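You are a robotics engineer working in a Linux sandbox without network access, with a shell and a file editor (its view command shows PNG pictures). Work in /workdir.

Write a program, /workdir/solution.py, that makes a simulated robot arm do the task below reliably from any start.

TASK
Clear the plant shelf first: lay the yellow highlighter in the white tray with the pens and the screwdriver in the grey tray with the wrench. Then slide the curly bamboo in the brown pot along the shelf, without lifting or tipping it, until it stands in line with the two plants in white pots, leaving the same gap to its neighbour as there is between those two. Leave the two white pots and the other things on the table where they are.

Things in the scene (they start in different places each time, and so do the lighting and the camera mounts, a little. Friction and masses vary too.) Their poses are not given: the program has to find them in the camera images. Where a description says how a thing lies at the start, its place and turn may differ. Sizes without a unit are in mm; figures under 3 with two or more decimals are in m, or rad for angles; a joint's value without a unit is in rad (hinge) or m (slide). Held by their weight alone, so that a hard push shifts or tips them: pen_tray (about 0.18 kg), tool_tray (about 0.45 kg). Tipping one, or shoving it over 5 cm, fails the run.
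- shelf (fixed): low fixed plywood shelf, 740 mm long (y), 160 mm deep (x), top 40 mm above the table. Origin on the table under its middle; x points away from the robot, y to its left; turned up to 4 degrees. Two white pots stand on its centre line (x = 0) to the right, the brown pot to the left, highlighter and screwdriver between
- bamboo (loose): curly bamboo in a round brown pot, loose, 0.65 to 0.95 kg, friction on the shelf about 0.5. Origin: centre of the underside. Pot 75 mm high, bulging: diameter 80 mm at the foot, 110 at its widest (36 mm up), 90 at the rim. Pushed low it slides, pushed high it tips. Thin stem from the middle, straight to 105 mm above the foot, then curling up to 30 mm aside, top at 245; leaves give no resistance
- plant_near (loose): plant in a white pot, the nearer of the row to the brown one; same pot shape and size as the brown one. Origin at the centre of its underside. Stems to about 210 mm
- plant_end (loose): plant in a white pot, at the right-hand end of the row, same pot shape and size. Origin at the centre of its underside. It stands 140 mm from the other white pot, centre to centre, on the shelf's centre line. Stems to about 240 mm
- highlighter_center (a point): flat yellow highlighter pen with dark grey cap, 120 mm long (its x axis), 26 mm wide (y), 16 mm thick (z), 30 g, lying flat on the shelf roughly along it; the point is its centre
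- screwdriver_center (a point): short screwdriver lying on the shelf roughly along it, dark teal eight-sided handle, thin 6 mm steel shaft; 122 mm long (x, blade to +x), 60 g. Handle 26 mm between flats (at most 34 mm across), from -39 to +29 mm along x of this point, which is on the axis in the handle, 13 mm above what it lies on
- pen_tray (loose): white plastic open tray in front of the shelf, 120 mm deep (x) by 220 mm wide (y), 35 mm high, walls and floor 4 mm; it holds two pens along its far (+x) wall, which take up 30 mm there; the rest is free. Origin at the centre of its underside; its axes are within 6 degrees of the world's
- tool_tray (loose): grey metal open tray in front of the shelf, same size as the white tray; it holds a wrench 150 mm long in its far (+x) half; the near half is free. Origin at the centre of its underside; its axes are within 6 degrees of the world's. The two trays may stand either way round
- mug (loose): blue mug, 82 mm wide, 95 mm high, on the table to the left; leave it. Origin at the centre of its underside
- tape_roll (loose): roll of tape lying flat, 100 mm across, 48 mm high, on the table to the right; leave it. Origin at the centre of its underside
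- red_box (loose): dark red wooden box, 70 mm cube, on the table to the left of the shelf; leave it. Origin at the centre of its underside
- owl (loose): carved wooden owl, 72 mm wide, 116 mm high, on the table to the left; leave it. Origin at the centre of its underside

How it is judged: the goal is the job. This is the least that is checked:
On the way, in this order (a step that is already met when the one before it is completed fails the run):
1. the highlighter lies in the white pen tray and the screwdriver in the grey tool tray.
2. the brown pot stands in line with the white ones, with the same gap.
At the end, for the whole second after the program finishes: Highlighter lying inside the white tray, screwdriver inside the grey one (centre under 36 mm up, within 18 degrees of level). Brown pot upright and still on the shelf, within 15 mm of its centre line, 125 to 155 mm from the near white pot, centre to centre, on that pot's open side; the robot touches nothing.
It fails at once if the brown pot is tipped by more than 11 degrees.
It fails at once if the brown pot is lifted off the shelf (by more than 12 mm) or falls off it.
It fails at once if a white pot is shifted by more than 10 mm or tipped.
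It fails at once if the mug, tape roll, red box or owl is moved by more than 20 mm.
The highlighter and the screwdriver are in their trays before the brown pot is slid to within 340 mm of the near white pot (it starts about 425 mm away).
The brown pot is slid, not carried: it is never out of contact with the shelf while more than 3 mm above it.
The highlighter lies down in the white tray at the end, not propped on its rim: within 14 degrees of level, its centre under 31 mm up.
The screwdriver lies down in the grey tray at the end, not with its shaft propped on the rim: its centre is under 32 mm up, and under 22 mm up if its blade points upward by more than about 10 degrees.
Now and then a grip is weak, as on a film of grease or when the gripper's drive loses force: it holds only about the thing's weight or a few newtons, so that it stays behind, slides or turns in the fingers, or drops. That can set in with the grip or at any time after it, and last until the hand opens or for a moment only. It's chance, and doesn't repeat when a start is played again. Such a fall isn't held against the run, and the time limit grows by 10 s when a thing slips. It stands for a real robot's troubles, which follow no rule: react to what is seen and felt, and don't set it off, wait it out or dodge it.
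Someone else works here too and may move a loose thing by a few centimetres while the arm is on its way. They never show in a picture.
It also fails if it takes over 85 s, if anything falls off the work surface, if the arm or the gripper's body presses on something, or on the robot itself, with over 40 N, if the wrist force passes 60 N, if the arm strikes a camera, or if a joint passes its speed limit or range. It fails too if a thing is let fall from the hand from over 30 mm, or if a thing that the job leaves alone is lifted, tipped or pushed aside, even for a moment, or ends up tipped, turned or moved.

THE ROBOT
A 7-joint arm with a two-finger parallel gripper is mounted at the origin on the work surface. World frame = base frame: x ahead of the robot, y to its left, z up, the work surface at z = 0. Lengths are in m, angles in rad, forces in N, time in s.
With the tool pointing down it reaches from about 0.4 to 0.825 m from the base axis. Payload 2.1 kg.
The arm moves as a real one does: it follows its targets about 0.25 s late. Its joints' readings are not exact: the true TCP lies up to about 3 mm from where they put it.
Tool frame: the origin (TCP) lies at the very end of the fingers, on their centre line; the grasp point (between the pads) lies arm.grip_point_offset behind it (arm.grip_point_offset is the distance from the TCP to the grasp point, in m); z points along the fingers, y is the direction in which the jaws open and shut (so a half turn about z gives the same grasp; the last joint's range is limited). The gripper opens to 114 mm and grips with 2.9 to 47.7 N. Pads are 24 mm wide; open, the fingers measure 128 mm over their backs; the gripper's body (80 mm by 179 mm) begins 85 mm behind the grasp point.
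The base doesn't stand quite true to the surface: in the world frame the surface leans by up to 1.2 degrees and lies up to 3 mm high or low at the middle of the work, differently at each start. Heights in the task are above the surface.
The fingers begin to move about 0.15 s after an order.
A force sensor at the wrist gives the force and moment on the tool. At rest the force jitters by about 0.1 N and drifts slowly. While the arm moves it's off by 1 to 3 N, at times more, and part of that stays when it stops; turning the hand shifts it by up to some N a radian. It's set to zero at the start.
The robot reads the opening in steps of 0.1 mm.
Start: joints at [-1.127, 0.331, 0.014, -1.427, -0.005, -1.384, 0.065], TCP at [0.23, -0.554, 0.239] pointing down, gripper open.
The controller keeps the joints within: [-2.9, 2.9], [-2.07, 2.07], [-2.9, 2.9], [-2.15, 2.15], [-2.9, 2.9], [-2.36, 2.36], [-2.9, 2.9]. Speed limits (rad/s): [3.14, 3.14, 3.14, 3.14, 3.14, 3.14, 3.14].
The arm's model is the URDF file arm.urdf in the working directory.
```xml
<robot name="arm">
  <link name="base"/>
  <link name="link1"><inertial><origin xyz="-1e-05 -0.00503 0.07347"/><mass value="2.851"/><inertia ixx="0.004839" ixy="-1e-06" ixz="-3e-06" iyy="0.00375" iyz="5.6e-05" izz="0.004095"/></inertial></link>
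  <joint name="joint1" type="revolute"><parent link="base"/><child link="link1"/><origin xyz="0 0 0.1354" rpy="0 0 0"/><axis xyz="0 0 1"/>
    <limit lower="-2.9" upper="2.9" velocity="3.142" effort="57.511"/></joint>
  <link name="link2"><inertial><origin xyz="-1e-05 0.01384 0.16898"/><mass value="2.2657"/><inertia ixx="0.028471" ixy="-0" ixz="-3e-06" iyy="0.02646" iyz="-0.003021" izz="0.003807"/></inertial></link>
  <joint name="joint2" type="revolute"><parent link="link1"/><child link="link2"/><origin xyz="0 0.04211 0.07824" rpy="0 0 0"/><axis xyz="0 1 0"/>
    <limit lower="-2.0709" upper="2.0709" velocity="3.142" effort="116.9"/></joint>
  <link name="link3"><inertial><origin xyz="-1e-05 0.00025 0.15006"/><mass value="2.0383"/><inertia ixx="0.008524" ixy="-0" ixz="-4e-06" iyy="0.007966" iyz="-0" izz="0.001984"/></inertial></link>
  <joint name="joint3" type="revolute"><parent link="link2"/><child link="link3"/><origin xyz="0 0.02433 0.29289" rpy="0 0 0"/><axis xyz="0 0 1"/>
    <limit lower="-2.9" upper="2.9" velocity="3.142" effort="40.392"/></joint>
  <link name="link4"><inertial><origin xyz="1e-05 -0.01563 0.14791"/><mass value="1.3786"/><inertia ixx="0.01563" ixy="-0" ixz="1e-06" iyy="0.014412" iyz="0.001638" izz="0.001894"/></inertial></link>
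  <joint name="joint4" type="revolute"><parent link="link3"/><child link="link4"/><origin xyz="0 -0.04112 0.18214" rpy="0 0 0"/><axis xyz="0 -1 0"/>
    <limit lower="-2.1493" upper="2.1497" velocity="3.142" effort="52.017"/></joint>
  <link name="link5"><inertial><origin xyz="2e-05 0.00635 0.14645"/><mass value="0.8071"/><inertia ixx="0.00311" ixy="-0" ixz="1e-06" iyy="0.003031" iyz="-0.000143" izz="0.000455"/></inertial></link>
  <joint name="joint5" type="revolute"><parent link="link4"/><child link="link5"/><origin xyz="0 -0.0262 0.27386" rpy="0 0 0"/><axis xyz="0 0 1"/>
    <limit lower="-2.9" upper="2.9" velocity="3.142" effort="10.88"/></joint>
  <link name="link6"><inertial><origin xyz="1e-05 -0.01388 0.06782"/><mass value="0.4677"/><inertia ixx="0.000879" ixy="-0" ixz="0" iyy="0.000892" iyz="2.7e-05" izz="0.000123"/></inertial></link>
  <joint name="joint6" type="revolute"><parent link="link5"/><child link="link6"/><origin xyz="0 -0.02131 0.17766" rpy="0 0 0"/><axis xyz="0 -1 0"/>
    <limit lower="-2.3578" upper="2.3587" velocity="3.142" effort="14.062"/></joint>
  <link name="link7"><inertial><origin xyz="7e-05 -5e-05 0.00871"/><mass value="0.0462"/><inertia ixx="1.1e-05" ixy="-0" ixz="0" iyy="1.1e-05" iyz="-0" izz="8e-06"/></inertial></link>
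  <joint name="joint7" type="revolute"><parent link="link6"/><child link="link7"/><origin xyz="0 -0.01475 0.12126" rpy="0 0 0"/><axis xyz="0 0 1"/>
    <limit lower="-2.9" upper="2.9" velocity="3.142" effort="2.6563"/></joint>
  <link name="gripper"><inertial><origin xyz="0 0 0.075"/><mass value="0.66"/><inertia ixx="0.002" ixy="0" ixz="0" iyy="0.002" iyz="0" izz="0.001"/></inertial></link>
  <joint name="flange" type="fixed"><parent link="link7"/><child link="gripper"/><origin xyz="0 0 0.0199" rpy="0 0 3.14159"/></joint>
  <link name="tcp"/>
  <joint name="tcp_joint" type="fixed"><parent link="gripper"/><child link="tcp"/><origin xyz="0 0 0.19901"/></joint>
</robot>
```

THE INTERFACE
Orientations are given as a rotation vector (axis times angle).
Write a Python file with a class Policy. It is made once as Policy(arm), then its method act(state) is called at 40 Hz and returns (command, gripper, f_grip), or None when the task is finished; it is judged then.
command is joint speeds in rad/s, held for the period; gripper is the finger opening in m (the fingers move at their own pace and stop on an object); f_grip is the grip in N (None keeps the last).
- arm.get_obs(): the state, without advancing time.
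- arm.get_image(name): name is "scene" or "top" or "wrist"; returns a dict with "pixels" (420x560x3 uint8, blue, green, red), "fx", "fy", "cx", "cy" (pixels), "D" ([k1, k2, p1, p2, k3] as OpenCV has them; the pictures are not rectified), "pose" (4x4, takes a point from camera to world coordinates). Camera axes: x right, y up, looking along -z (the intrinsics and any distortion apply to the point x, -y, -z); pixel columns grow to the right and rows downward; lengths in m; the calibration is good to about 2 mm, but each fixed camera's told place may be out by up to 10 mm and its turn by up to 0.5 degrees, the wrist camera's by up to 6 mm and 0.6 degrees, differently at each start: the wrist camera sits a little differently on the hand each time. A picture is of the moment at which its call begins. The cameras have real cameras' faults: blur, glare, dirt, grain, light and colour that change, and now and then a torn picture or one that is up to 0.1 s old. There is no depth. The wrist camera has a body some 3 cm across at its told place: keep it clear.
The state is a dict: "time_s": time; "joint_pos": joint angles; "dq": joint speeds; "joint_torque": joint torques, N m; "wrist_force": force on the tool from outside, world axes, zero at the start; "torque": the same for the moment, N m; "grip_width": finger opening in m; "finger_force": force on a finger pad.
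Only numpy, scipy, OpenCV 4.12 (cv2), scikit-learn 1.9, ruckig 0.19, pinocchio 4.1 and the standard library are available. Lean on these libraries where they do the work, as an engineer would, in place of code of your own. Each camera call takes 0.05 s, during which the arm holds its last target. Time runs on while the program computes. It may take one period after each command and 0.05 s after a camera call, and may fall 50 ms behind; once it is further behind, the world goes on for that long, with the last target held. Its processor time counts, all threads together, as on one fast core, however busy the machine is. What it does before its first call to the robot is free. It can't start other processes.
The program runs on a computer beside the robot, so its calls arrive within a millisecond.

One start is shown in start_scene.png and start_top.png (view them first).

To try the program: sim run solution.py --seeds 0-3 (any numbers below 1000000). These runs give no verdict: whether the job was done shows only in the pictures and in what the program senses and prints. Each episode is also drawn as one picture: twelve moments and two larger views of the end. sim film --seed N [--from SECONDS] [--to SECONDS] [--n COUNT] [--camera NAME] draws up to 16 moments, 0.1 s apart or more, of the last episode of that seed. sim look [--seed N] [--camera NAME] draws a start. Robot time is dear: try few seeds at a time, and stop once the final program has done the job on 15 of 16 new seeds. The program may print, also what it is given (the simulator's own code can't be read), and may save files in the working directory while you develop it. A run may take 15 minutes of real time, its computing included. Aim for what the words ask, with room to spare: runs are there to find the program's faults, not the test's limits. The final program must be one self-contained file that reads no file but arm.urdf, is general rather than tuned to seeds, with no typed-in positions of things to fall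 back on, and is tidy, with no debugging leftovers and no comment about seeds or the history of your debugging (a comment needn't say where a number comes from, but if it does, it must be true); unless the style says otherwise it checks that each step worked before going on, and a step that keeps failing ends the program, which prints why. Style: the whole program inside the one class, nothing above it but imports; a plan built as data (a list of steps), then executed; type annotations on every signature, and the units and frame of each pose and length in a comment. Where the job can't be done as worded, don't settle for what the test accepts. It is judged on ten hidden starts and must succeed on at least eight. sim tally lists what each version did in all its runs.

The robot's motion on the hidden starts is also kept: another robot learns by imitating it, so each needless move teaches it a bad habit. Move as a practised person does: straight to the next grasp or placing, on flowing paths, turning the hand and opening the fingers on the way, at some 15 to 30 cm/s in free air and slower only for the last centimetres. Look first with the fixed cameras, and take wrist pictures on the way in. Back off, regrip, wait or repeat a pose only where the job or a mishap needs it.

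View /workdir/start_scene.png

View /workdir/start_top.png

```bash
cd /workdir; ls -la; sim --help; cat arm.urdf | head -50; nproc; python -V
```

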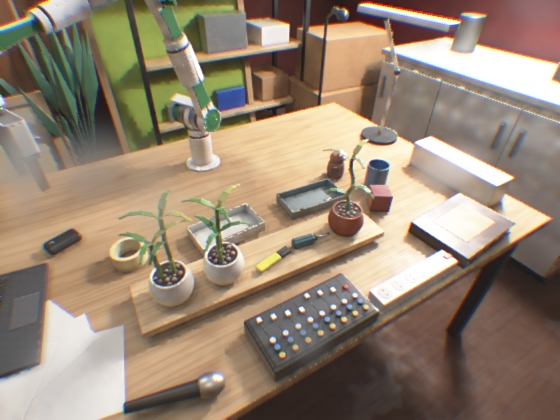

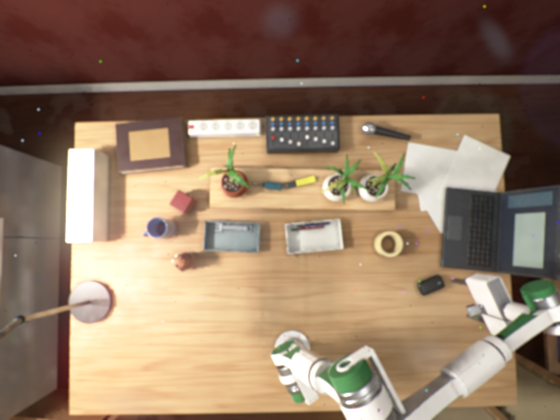

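```text
total 596
drwxr-xr-x  3 agent agent   4096 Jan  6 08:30 .
drwxr-xr-x 23 root  root    4096 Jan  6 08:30 ..
-rw-r--r--  1 agent agent   3466 Jan  1  1970 arm.urdf
drwxr-xr-x  2 agent agent   4096 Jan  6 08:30 pics
-rw-r--r--  1 agent agent 317004 Jan  1  1970 start_scene.png
-rw-r--r--  1 agent agent 271891 Jan  1  1970 start_top.png
usage: sim [-h] {run,look,film,tally} ...

positional arguments:
  {run,look,film,tally}

options:
  -h, --help            show this help message and exit
<robot name="arm">
  <link name="base"/>
  <link name="link1"><inertial><origin xyz="-1e-05 -0.00503 0.07347"/><mass value="2.851"/><inertia ixx="0.004839" ixy="-1e-06" ixz="-3e-06" iyy="0.00375" iyz="5.6e-05" izz="0.004095"/></inertial></link>
  <joint name="joint1" type="revolute"><parent link="base"/><child link="link1"/><origin xyz="0 0 0.1354" rpy="0 0 0"/><axis xyz="0 0 1"/>
    <limit lower="-2.9" upper="2.9" velocity="3.142" effort="57.511"/></joint>
  <link name="link2"><inertial><origin xyz="-1e-05 0.01384 0.16898"/><mass value="2.2657"/><inertia ixx="0.028471" ixy="-0" ixz="-3e-06" iyy="0.02646" iyz="-0.003021" izz="0.003807"/></inertial></link>
  <joint name="joint2" type="revolute"><parent link="link1"/><child link="link2"/><origin xyz="0 0.04211 0.07824" rpy="0 0 0"/><axis xyz="0 1 0"/>
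    <limit lower="-2.0709" upper="2.0709" velocity="3.142" effort="116.9"/></joint>
  <link name="link3"><inertial><origin xyz="-1e-05 0.00025 0.15006"/><mass value="2.0383"/><inertia ixx="0.008524" ixy="-0" ixz="-4e-06" iyy="0.007966" iyz="-0" izz="0.001984"/></inertial></link>
  <joint name="joint3" type="revolute"><parent link="link2"/><child link="link3"/><origin xyz="0 0.02433 0.29289" rpy="0 0 0"/><axis xyz="0 0 1"/>
    <limit lower="-2.9" upper="2.9" velocity="3.142" effort="40.392"/></joint>
  <link name="link4"><inertial><origin xyz="1e-05 -0.01563 0.14791"/><mass value="1.3786"/><inertia ixx="0.01563" ixy="-0" ixz="1e-06" iyy="0.014412" iyz="0.001638" izz="0.001894"/></inertial></link>
  <joint name="joint4" type="revolute"><parent link="link3"/><child link="link4"/><origin xyz="0 -0.04112 0.18214" rpy="0 0 0"/><axis xyz="0 -1 0"/>
    <limit lower="-2.1493" upper="2.1497" velocity="3.142" effort="52.017"/></joint>
  <link name="link5"><inertial><origin xyz="2e-05 0.00635 0.14645"/><mass value="0.8071"/><inertia ixx="0.00311" ixy="-0" ixz="1e-06" iyy="0.003031" iyz="-0.000143" izz="0.000455"/></inertial></link>
  <joint name="joint5" type="revolute"><parent link="link4"/><child link="link5"/><origin xyz="0 -0.0262 0.27386" rpy="0 0 0"/><axis xyz="0 0 1"/>
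    <limit lower="-2.9" upper="2.9" velocity="3.142" effort="10.88"/></joint>
  <link name="link6"><inertial><origin xyz="1e-05 -0.01388 0.06782"/><mass value="0.4677"/><inertia ixx="0.000879" ixy="-0" ixz="0" iyy="0.000892" iyz="2.7e-05" izz="0.000123"/></inertial></link>
  <joint name="joint6" type="revolute"><parent link="link5"/><child link="link6"/><origin xyz="0 -0.02131 0.17766" rpy="0 0 0"/><axis xyz="0 -1 0"/>
    <limit lower="-2.3578" upper="2.3587" velocity="3.142" effort="14.062"/></joint>
  <link name="link7"><inertial><origin xyz="7e-05 -5e-05 0.00871"/><mass value="0.0462"/><inertia ixx="1.1e-05" ixy="-0" ixz="0" iyy="1.1e-05" iyz="-0" izz="8e-06"/></inertial></link>
  <joint name="joint7" type="revolute"><parent link="link6"/><child link="link7"/><origin xyz="0 -0.01475 0.12126" rpy="0 0 0"/><axis xyz="0 0 1"/>
    <limit lower="-2.9" upper="2.9" velocity="3.142" effort="2.6563"/></joint>
  <link name="gripper"><inertial><origin xyz="0 0 0.075"/><mass value="0.66"/><inertia ixx="0.002" ixy="0" ixz="0" iyy="0.002" iyz="0" izz="0.001"/></inertial></link>
  <joint name="flange" type="fixed"><parent link="link7"/><child link="gripper"/><origin xyz="0 0 0.0199" rpy="0 0 3.14159"/></joint>
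  <link name="tcp"/>
  <joint name="tcp_joint" type="fixed"><parent link="gripper"/><child link="tcp"/><origin xyz="0 0 0.19901"/></joint>
</robot>4
Python 3.13.15
```

```bash
cd /workdir; for c in run look film tally; do sim $c --help; done; ls pics
cat > probe.py <<'E'
import numpy as np, cv2, pickle, time
class Policy:
    def __init__(s, arm):
        s.arm=arm
        print([a for a in dir(arm) if not a.startswith('_')], arm.grip_point_offset)
    def act(s, st):
        print(st)
        d={n:s.arm.get_image(n) for n in ('scene','top','wrist')}
        for n,v in d.items(): print(n,{k:x for k,x in v.items() if k!='pixels'})
        d['st']=st
        pickle.dump(d,open(f'data/p_{time.time():.3f}.pkl','wb'))
        return None
E
mkdir -p data; sim run probe.py --seeds 0; ls data pics
```

```text
usage: sim run [-h] [--seeds SEEDS] [--film] program

positional arguments:
  program

options:
  -h, --help     show this help message and exit
  --seeds SEEDS
  --film
usage: sim look [-h] [--seed SEED] [--camera CAMERA]

options:
  -h, --help       show this help message and exit
  --seed SEED
  --camera CAMERA
usage: sim film [-h] [--seed SEED] [--from START] [--to STOP] [--n N]
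                [--camera CAMERA]

options:
  -h, --help       show this help message and exit
  --seed SEED
  --from START
  --to STOP
  --n N
  --camera CAMERA
usage: sim tally [-h] [program]

positional arguments:
  program

options:
  -h, --help  show this help message and exit
seed 0: ran (1.45 s)
  peaks (forces smoothed over 0.04 s; joint_speed as a share of its limit): {'wrist_N': 0.18, 'joint_speed': 0.0}
  printed:
    ['MotionError', 'get_image', 'get_obs', 'grip_point_offset'] 0.0115
    {'time_s': 0.0, 'joint_pos': array([-1.12562660e+00,  3.34736462e-01,  1.73627601e-02, -1.42731157e+00,
           -6.21367050e-05, -1.38357304e+00,  6.61744997e-02]), 'dq': array([-0.00609757, -0.00059021, -0.0014769 ,  0.00144923,  0.00213741,
            0.00159263, -0.00102108]), 'joint_torque': array([ -0.18421305, -18.97994621,  -0.83919303,  12.54670024,
            -0.44065997,  -0.27605486,   0.0685421 ]), 'wrist_force': array([0., 0., 0.]), 'torque': array([-0.00432738, -0.00279911, -0.00650907]), 'finger_force': 0.0, 'grip_width': 0.113582}
    scene {'fx': 344.45250000000004, 'fy': 343.56, 'cx': 272.12375, 'cy': 211.46875, 'D': array([-0.05142,  0.05377, -0.00019,  0.00067, -0.01749]), 'pose': array([[ 0.50894446, -0.55105153,  0.66130005,  1.22353099],
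           [ 0.86068574,  0.31328248, -0.40134044, -0.41167975],
           [ 0.01398554,  0.77343151,  0.63372557,  0.76865535],
           [ 0.        ,  0.        ,  0.        ,  1.        ]])}
    top {'fx': 295.0, 'fy': 295.0, 'cx': 283.75, 'cy': 225.75, 'D': array([-0.015,  0.   ,  0.   ,  0.   ,  0.   ]), 'pose': array([[-0.01019295,  0.99595591, -0.08926326,  0.40262088],
           [-0.99990452, -0.01098473, -0.00838339,  0.00910897],
           [-0.00933002,  0.08916928,  0.99597279,  1.20239017],
           [ 0.        ,  0.        ,  0.        ,  1.        ]])}
    wrist {'fx': 429.1875, 'fy': 429.1875, 'cx': 276.805, 'cy': 189.98749999999998, 'D': array([-0.,  0.,  0.,  0.,  0.]), 'pose': array([[-0.92285294,  0.37248397,  0.09797008,  0.25544559],
           [-0.38511862, -0.8890459 , -0.24755006, -0.62927901],
           [-0.00510853, -0.2661824 ,  0.96390914,  0.41360045],
           [ 0.        ,  0.        ,  0.        ,  1.        ]])}
1 run
data:
p_1799224337.906.pkl

pics:
```

```bash
cd /workdir; sed -i '/print/d' probe.py; sed -i '/for n,v in/d' probe.py; sim run probe.py --seeds 1-11 | grep -c ran; ls data pics; 
cat > v.py <<'E'
import pickle,glob,cv2,numpy as np
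fs=sorted(glob.glob('data/p_*.pkl'))
D=[pickle.load(open(f,'rb')) for f in fs]
def ortho(im,z,x0=.3,x1=.85,y0=-.55,y1=.55,r=.001):
    X,Y=np.meshgrid(np.arange(x1,x0,-r),np.arange(y1,y0,-r),indexing='ij')
    P=np.stack([X,Y,np.full_like(X,z)],-1).reshape(-1,3)
    T=im['pose'];c=(P-T[:3,3])@T[:3,:3]*[1,-1,-1]
    K=np.array([[im['fx'],0,im['cx']],[0,im['fy'],im['cy']],[0,0,1]])
    uv=cv2.projectPoints(c,np.zeros(3),np.zeros(3),K,im['D'])[0].reshape(*X.shape,2).astype('f4')
    return cv2.remap(im['pixels'],uv,None,cv2.INTER_CUBIC)
if __name__=='__main__':
  for n in ('top','scene'):
    for k in range(2):
        o=[ortho(d[n],.04,r=.0012) for d in D[k*6:k*6+6]]
        cv2.imwrite(f'pics/{n}{k}.png',np.vstack([np.hstack(o[i:i+2]) for i in (0,2,4)]))
  for d in D: print(d['top']['pose'][:3,3],d['scene']['pose'][:3,3],d['wrist']['pose'][:3,3])
  cv2.imwrite('pics/w.png',np.hstack([D[0]['wrist']['pixels'],D[1]['wrist']['pixels']]))
E
python v.py
```

```text
11
data:
p_1799224337.906.pkl
p_1799224353.191.pkl
p_1799224353.206.pkl
p_1799224353.394.pkl
p_1799224353.703.pkl
p_1799224358.132.pkl
p_1799224358.615.pkl
p_1799224358.626.pkl
p_1799224358.770.pkl
p_1799224362.959.pkl
p_1799224363.311.pkl
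p_1799224363.428.pkl

pics:
[0.40262088 0.00910897 1.20239017] [ 1.22353099 -0.41167975  0.76865535] [ 0.25544559 -0.62927901  0.41360045]
[0.39037172 0.03259248 1.22669864] [ 1.23863465 -0.40413562  0.74897133] [ 0.25540538 -0.62926156  0.41360493]
[0.38292866 0.02601571 1.22322623] [ 1.22673806 -0.41262202  0.76426504] [ 0.25485271 -0.62904658  0.4118449 ]
[0.39993968 0.0359132  1.21934022] [ 1.23974373 -0.42254904  0.71702676] [ 0.25256949 -0.62895576  0.41446254]
[0.39598776 0.02520478 1.22363508] [ 1.24783706 -0.38171306  0.75319058] [ 0.25308247 -0.62909075  0.411426  ]
[0.39222785 0.02435732 1.20746151] [ 1.23177189 -0.4256747   0.74644012] [ 0.25475256 -0.62751367  0.41419636]
[0.43450409 0.01588743 1.21682934] [ 1.23667884 -0.40816449  0.75348016] [ 0.25400803 -0.63040379  0.41389062]
[0.36427204 0.0035003  1.20274662] [ 1.20958186 -0.42883698  0.73032773] [ 0.25499237 -0.62830726  0.41142195]
[0.42216592 0.04185245 1.21722286] [ 1.26390921 -0.40027679  0.72419125] [ 0.25283141 -0.6282691   0.41421898]
[0.41119546 0.04355591 1.224816  ] [ 1.23826878 -0.3886232   0.73425534] [ 0.25364016 -0.62943002  0.41170423]
[0.37706735 0.03310377 1.22636054] [ 1.2113886  -0.38064907  0.75871298] [ 0.25502542 -0.63000943  0.41385028]
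[0.43566707 0.01183811 1.23116475] [ 1.23653454 -0.40024189  0.74243394] [ 0.252926   -0.62827707  0.41421338]
```

View /workdir/pics/top0.png

View /workdir/pics/top1.png

View /workdir/pics/scene0.png

View /workdir/pics/w.png

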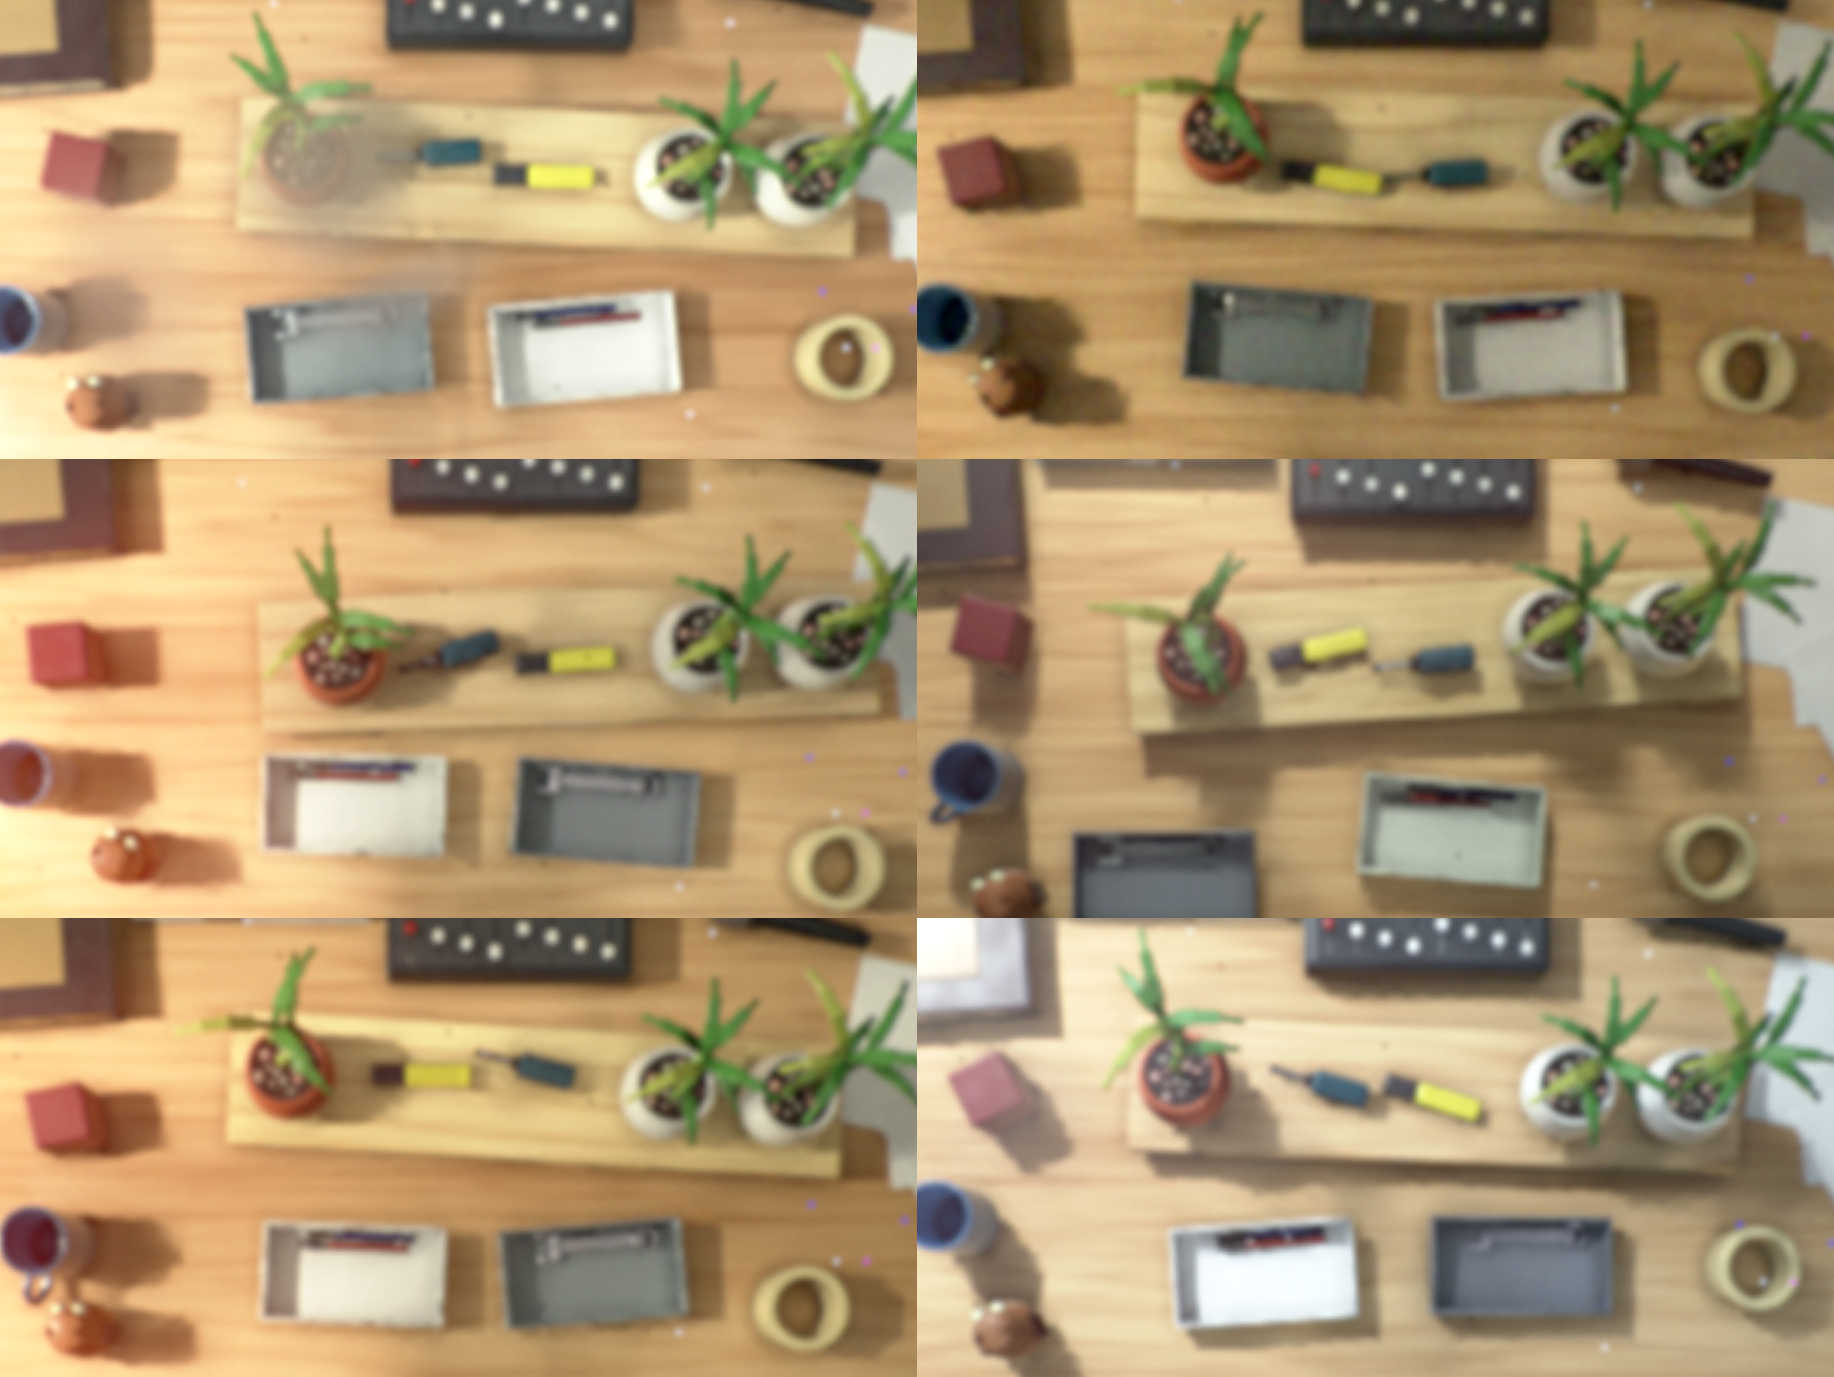

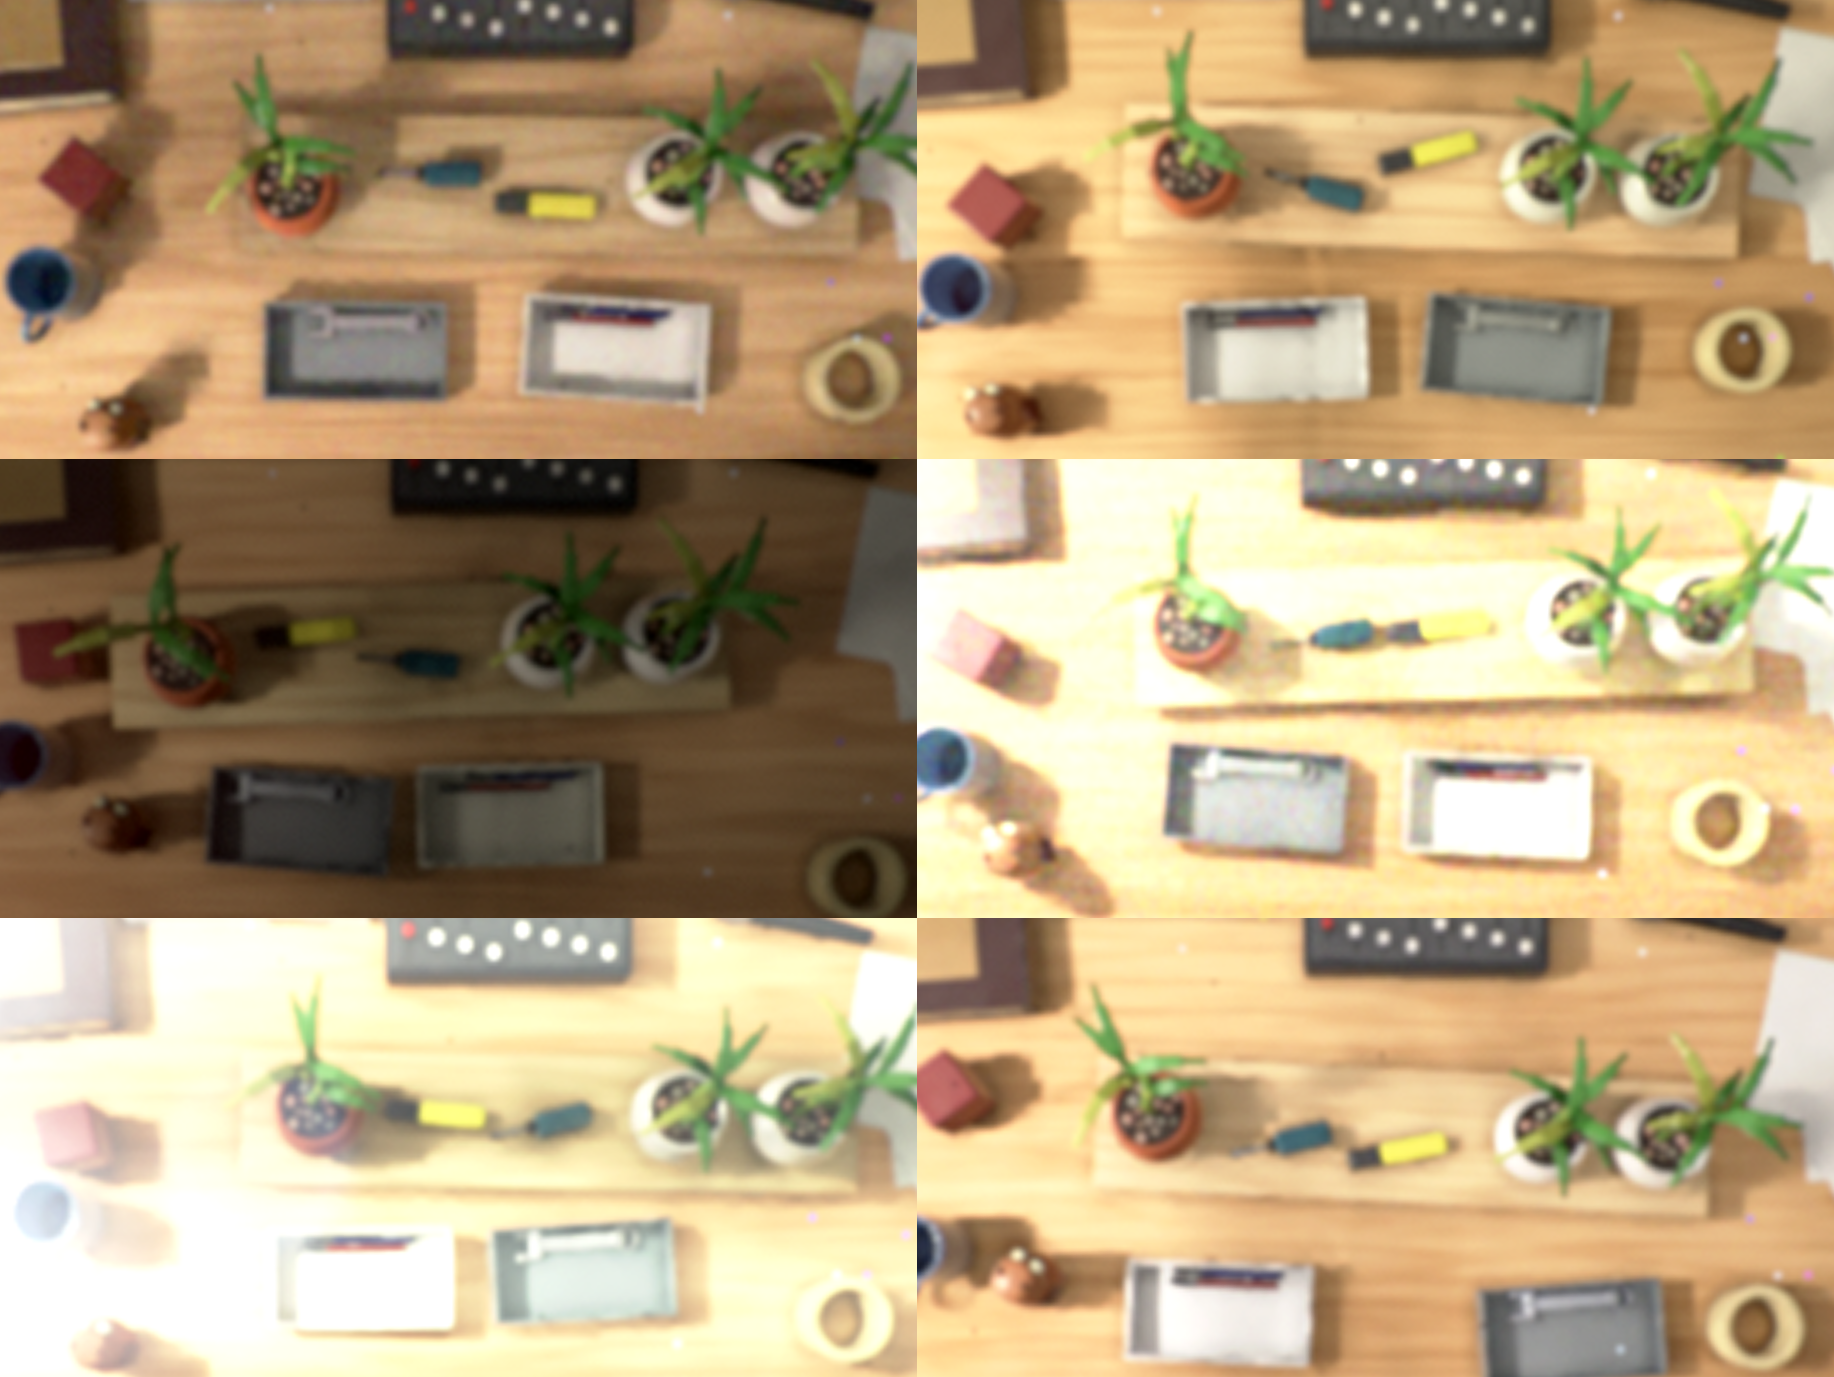

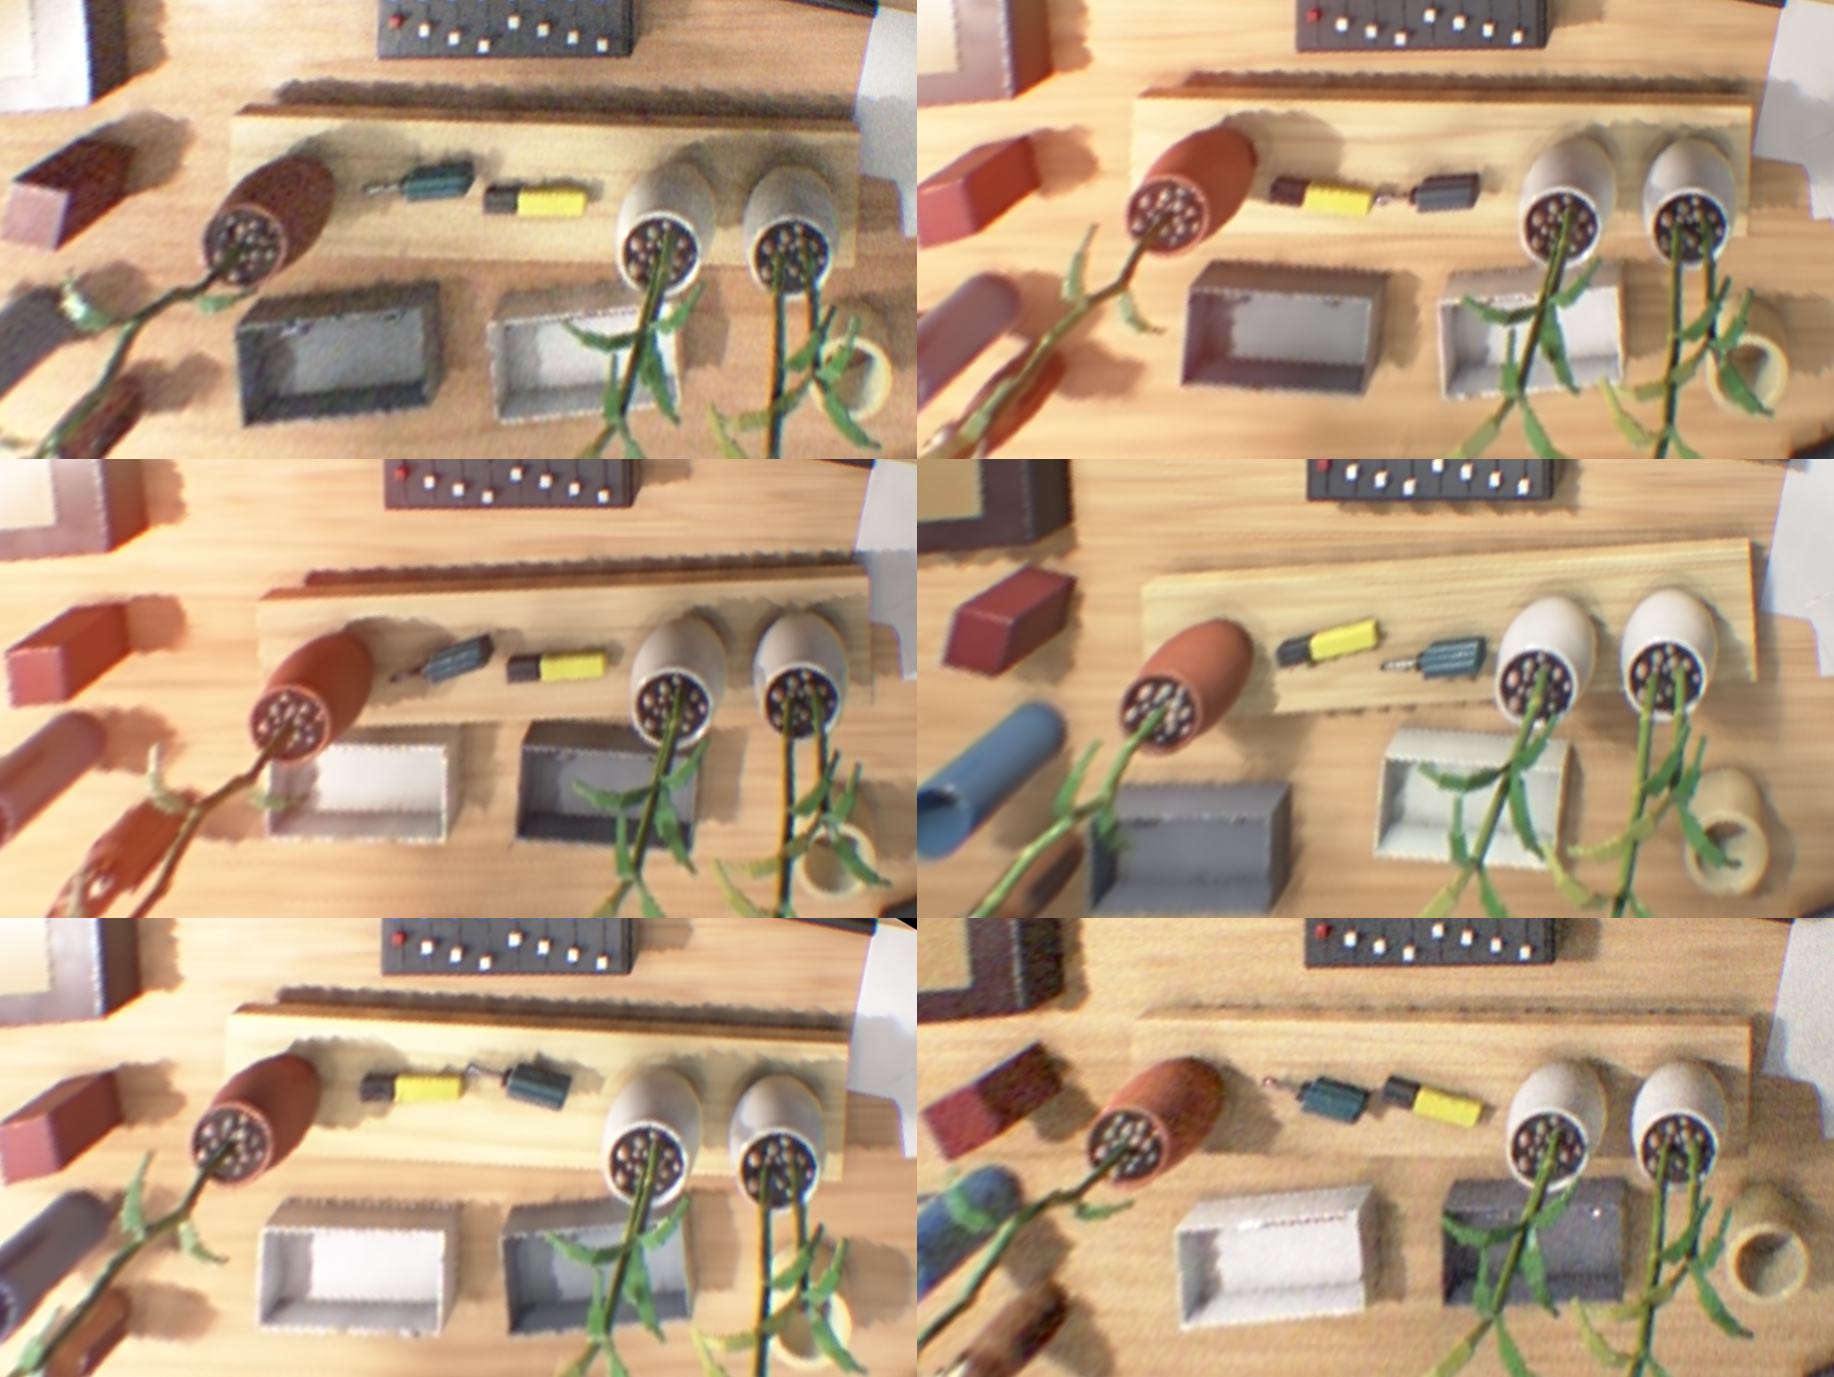

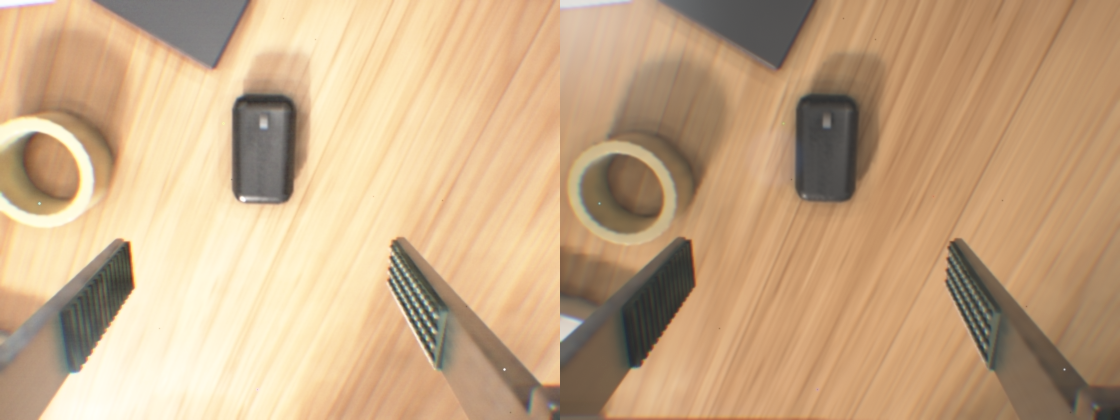

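```bash
cd /workdir; cat > k.py <<'E'
from v import *
import pinocchio as pin
np.set_printoptions(precision=4,suppress=True,linewidth=150)
m=pin.buildModelFromUrdf('arm.urdf');dd=m.createData();f=m.getFrameId('tcp')
def fk(q):
    pin.framesForwardKinematics(m,dd,q);return dd.oMf[f].homogeneous.copy()
if __name__=='__main__':
  print(fk(D[0]['st']['joint_pos']))
  for d in D:
    C=np.linalg.inv(fk(d['st']['joint_pos']))@d['wrist']['pose']
    w=d['wrist'];P=np.array([[0,.0568,0],[0,-.0568,0]]);c=(P-C[:3,3])@C[:3,:3]*[1,-1,-1]
    print(C[:3,3],pin.log3(C[:3,:3]),(c[:,:2]/c[:,2:]*w['fx']+[w['cx'],w['cy']]).ravel(),w['fx'],w['cx'])
  print(C)
  cv2.imwrite('pics/w.png',np.vstack([np.hstack([cv2.resize(np.hstack([d['wrist']['pixels'][215:395,40:160],d['wrist']['pixels'][215:395,360:480]]),None,fx=2,fy=2) for d in D[i:i+4]]) for i in (0,4,8)]))
E
python k.py
cat > probe2.py <<'E'
import numpy as np, cv2, pickle, time, pinocchio as pin
class Policy:
    def __init__(s, arm):
        s.arm=arm; s.g=s.run(); s.log=[]; s.ims=[]
        s.m=pin.buildModelFromUrdf('arm.urdf');s.d=s.m.createData();s.f=s.m.getFrameId('tcp')
    def fk(s,q):
        pin.framesForwardKinematics(s.m,s.d,q);return s.d.oMf[s.f].copy()
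    def step(s,M,w):
        q=s.q.copy()
        for _ in range(3):
            T=s.fk(q);e=np.r_[M.translation-T.translation,pin.log3(M.rotation@T.rotation.T)]
            J=pin.computeFrameJacobian(s.m,s.d,q,s.f,pin.LOCAL_WORLD_ALIGNED);J[:,2]=0
            q+=np.linalg.lstsq(J,e,rcond=None)[0]
        v=(q-s.q)*40;s.q=q
        s.log.append((dict(s.st),q.copy()))
        return v,w,20.
    def move(s,p,R,T,w,pic=0):
        M0=s.fk(s.q);n=int(T*40)
        for i in range(1,n+1):
            u=i/n;u=u*u*(3-2*u)
            M=pin.SE3(pin.exp3(u*pin.log3(R@M0.rotation.T))@M0.rotation,M0.translation+u*(np.array(p)-M0.translation))
            if pic and i%pic==0:
                st=s.arm.get_obs();s.ims.append((st,s.arm.get_image('wrist')))
            yield s.step(M,w)
    def run(s):
        s.q=s.st['joint_pos'].copy()
        R=np.array([[0,1.,0],[1,0,0],[0,0,-1]]); 
        if s.fk(s.q).rotation[1,0]<0: R=R@np.diag([-1,-1,1.])
        yield from s.move([.45,-.05,.24],R,2.5,.06,10)
        yield from s.move([.62,.03,.16],R,1.2,.06,10)
        yield from s.move([.575,.03,.06],R,1.2,.06,10)
        yield from s.move([.575,.03,.06],R,.6,.06,20)
        f0=s.st['wrist_force'][2];p=np.array([.575,.03,.06])
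        while s.st['wrist_force'][2]-f0<4 and p[2]>.02:
            p[2]-=.02/40; yield s.step(pin.SE3(R,p),.06)
        pm=s.fk(s.st['joint_pos']).translation;print(p,pm)
        p[2]=pm[2]
        for i in range(30): yield s.step(pin.SE3(R,p),.06)
        yield from s.move([.575,.03,.12],R,.8,.06,0)
        yield from s.move([.575,.03,.12],R,1,.0,10)
        pickle.dump((s.log,s.ims),open('data/dyn.pkl','wb'))
    def act(s, st):
        s.st=st
        return next(s.g,None)
E
sim run probe2.py --seeds 0; ls pics
```

View /workdir/pics/w.png

```text
[[ 0.3852 -0.9228  0.0033  0.2336]
 [-0.9228 -0.3852  0.0061 -0.5529]
 [-0.0043 -0.0054 -1.      0.2357]
 [ 0.      0.      0.      1.    ]]
[ 0.0781  0.0083 -0.1782] [2.0797 2.0799 0.277 ] [384.8753 253.987  131.5753 254.0295] 429.1875 276.805
[ 0.0781  0.0085 -0.1783] [2.0792 2.0802 0.2771] [384.442  253.8075 131.1553 253.9348] 429.1875 276.805
[ 0.0781  0.008  -0.1782] [2.08   2.0796 0.2774] [385.5277 253.9814 132.1721 253.9293] 429.1875 276.805
[ 0.0781  0.0089 -0.1783] [2.0786 2.0808 0.2769] [383.4517 253.7709 130.1657 254.0568] 429.1875 276.805
[ 0.0781  0.0085 -0.1782] [2.0791 2.0801 0.2773] [384.4058 253.7704 131.034  253.9023] 429.1875 276.805
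[ 0.0781  0.008  -0.1782] [2.0801 2.0794 0.2773] [385.5851 253.952  132.2502 253.8886] 429.1875 276.805
[ 0.0782  0.0077 -0.1783] [2.0807 2.0795 0.2774] [386.2743 254.2226 133.0425 254.0536] 429.1875 276.805
[ 0.0781  0.0083 -0.1782] [2.0795 2.0799 0.2772] [384.7857 253.8781 131.4574 253.9373] 429.1875 276.805
[ 0.0781  0.008  -0.1782] [2.08   2.0796 0.2775] [385.5801 253.9251 132.2387 253.867 ] 429.1875 276.805
[ 0.0781  0.0076 -0.1782] [2.081  2.0787 0.2774] [386.3177 254.1426 132.9675 253.881 ] 429.1875 276.805
[ 0.0781  0.0084 -0.1783] [2.0795 2.08   0.277 ] [384.6791 253.8996 131.4222 253.9798] 429.1875 276.805
[ 0.0781  0.0081 -0.1782] [2.0799 2.0795 0.2772] [385.3624 253.921  132.0246 253.881 ] 429.1875 276.805
[[ 0.0003  0.965   0.2621  0.0781]
 [ 1.     -0.0002 -0.0002  0.0081]
 [-0.0002  0.2621 -0.965  -0.1782]
 [ 0.      0.      0.      1.    ]]
seed 0: ran (11.77 s)
  peaks (forces smoothed over 0.04 s; joint_speed as a share of its limit): {'wrist_N': 7.05, 'joint_speed': 0.28}
  printed:
    [0.575  0.03   0.0345] [0.57595762 0.02597851 0.04199709]
seed 0 drawn, picture: /workdir/pics/film_13_0.png
1 run
film_13_0.png
scene0.png
scene1.png
top0.png
top1.png
w.png
```

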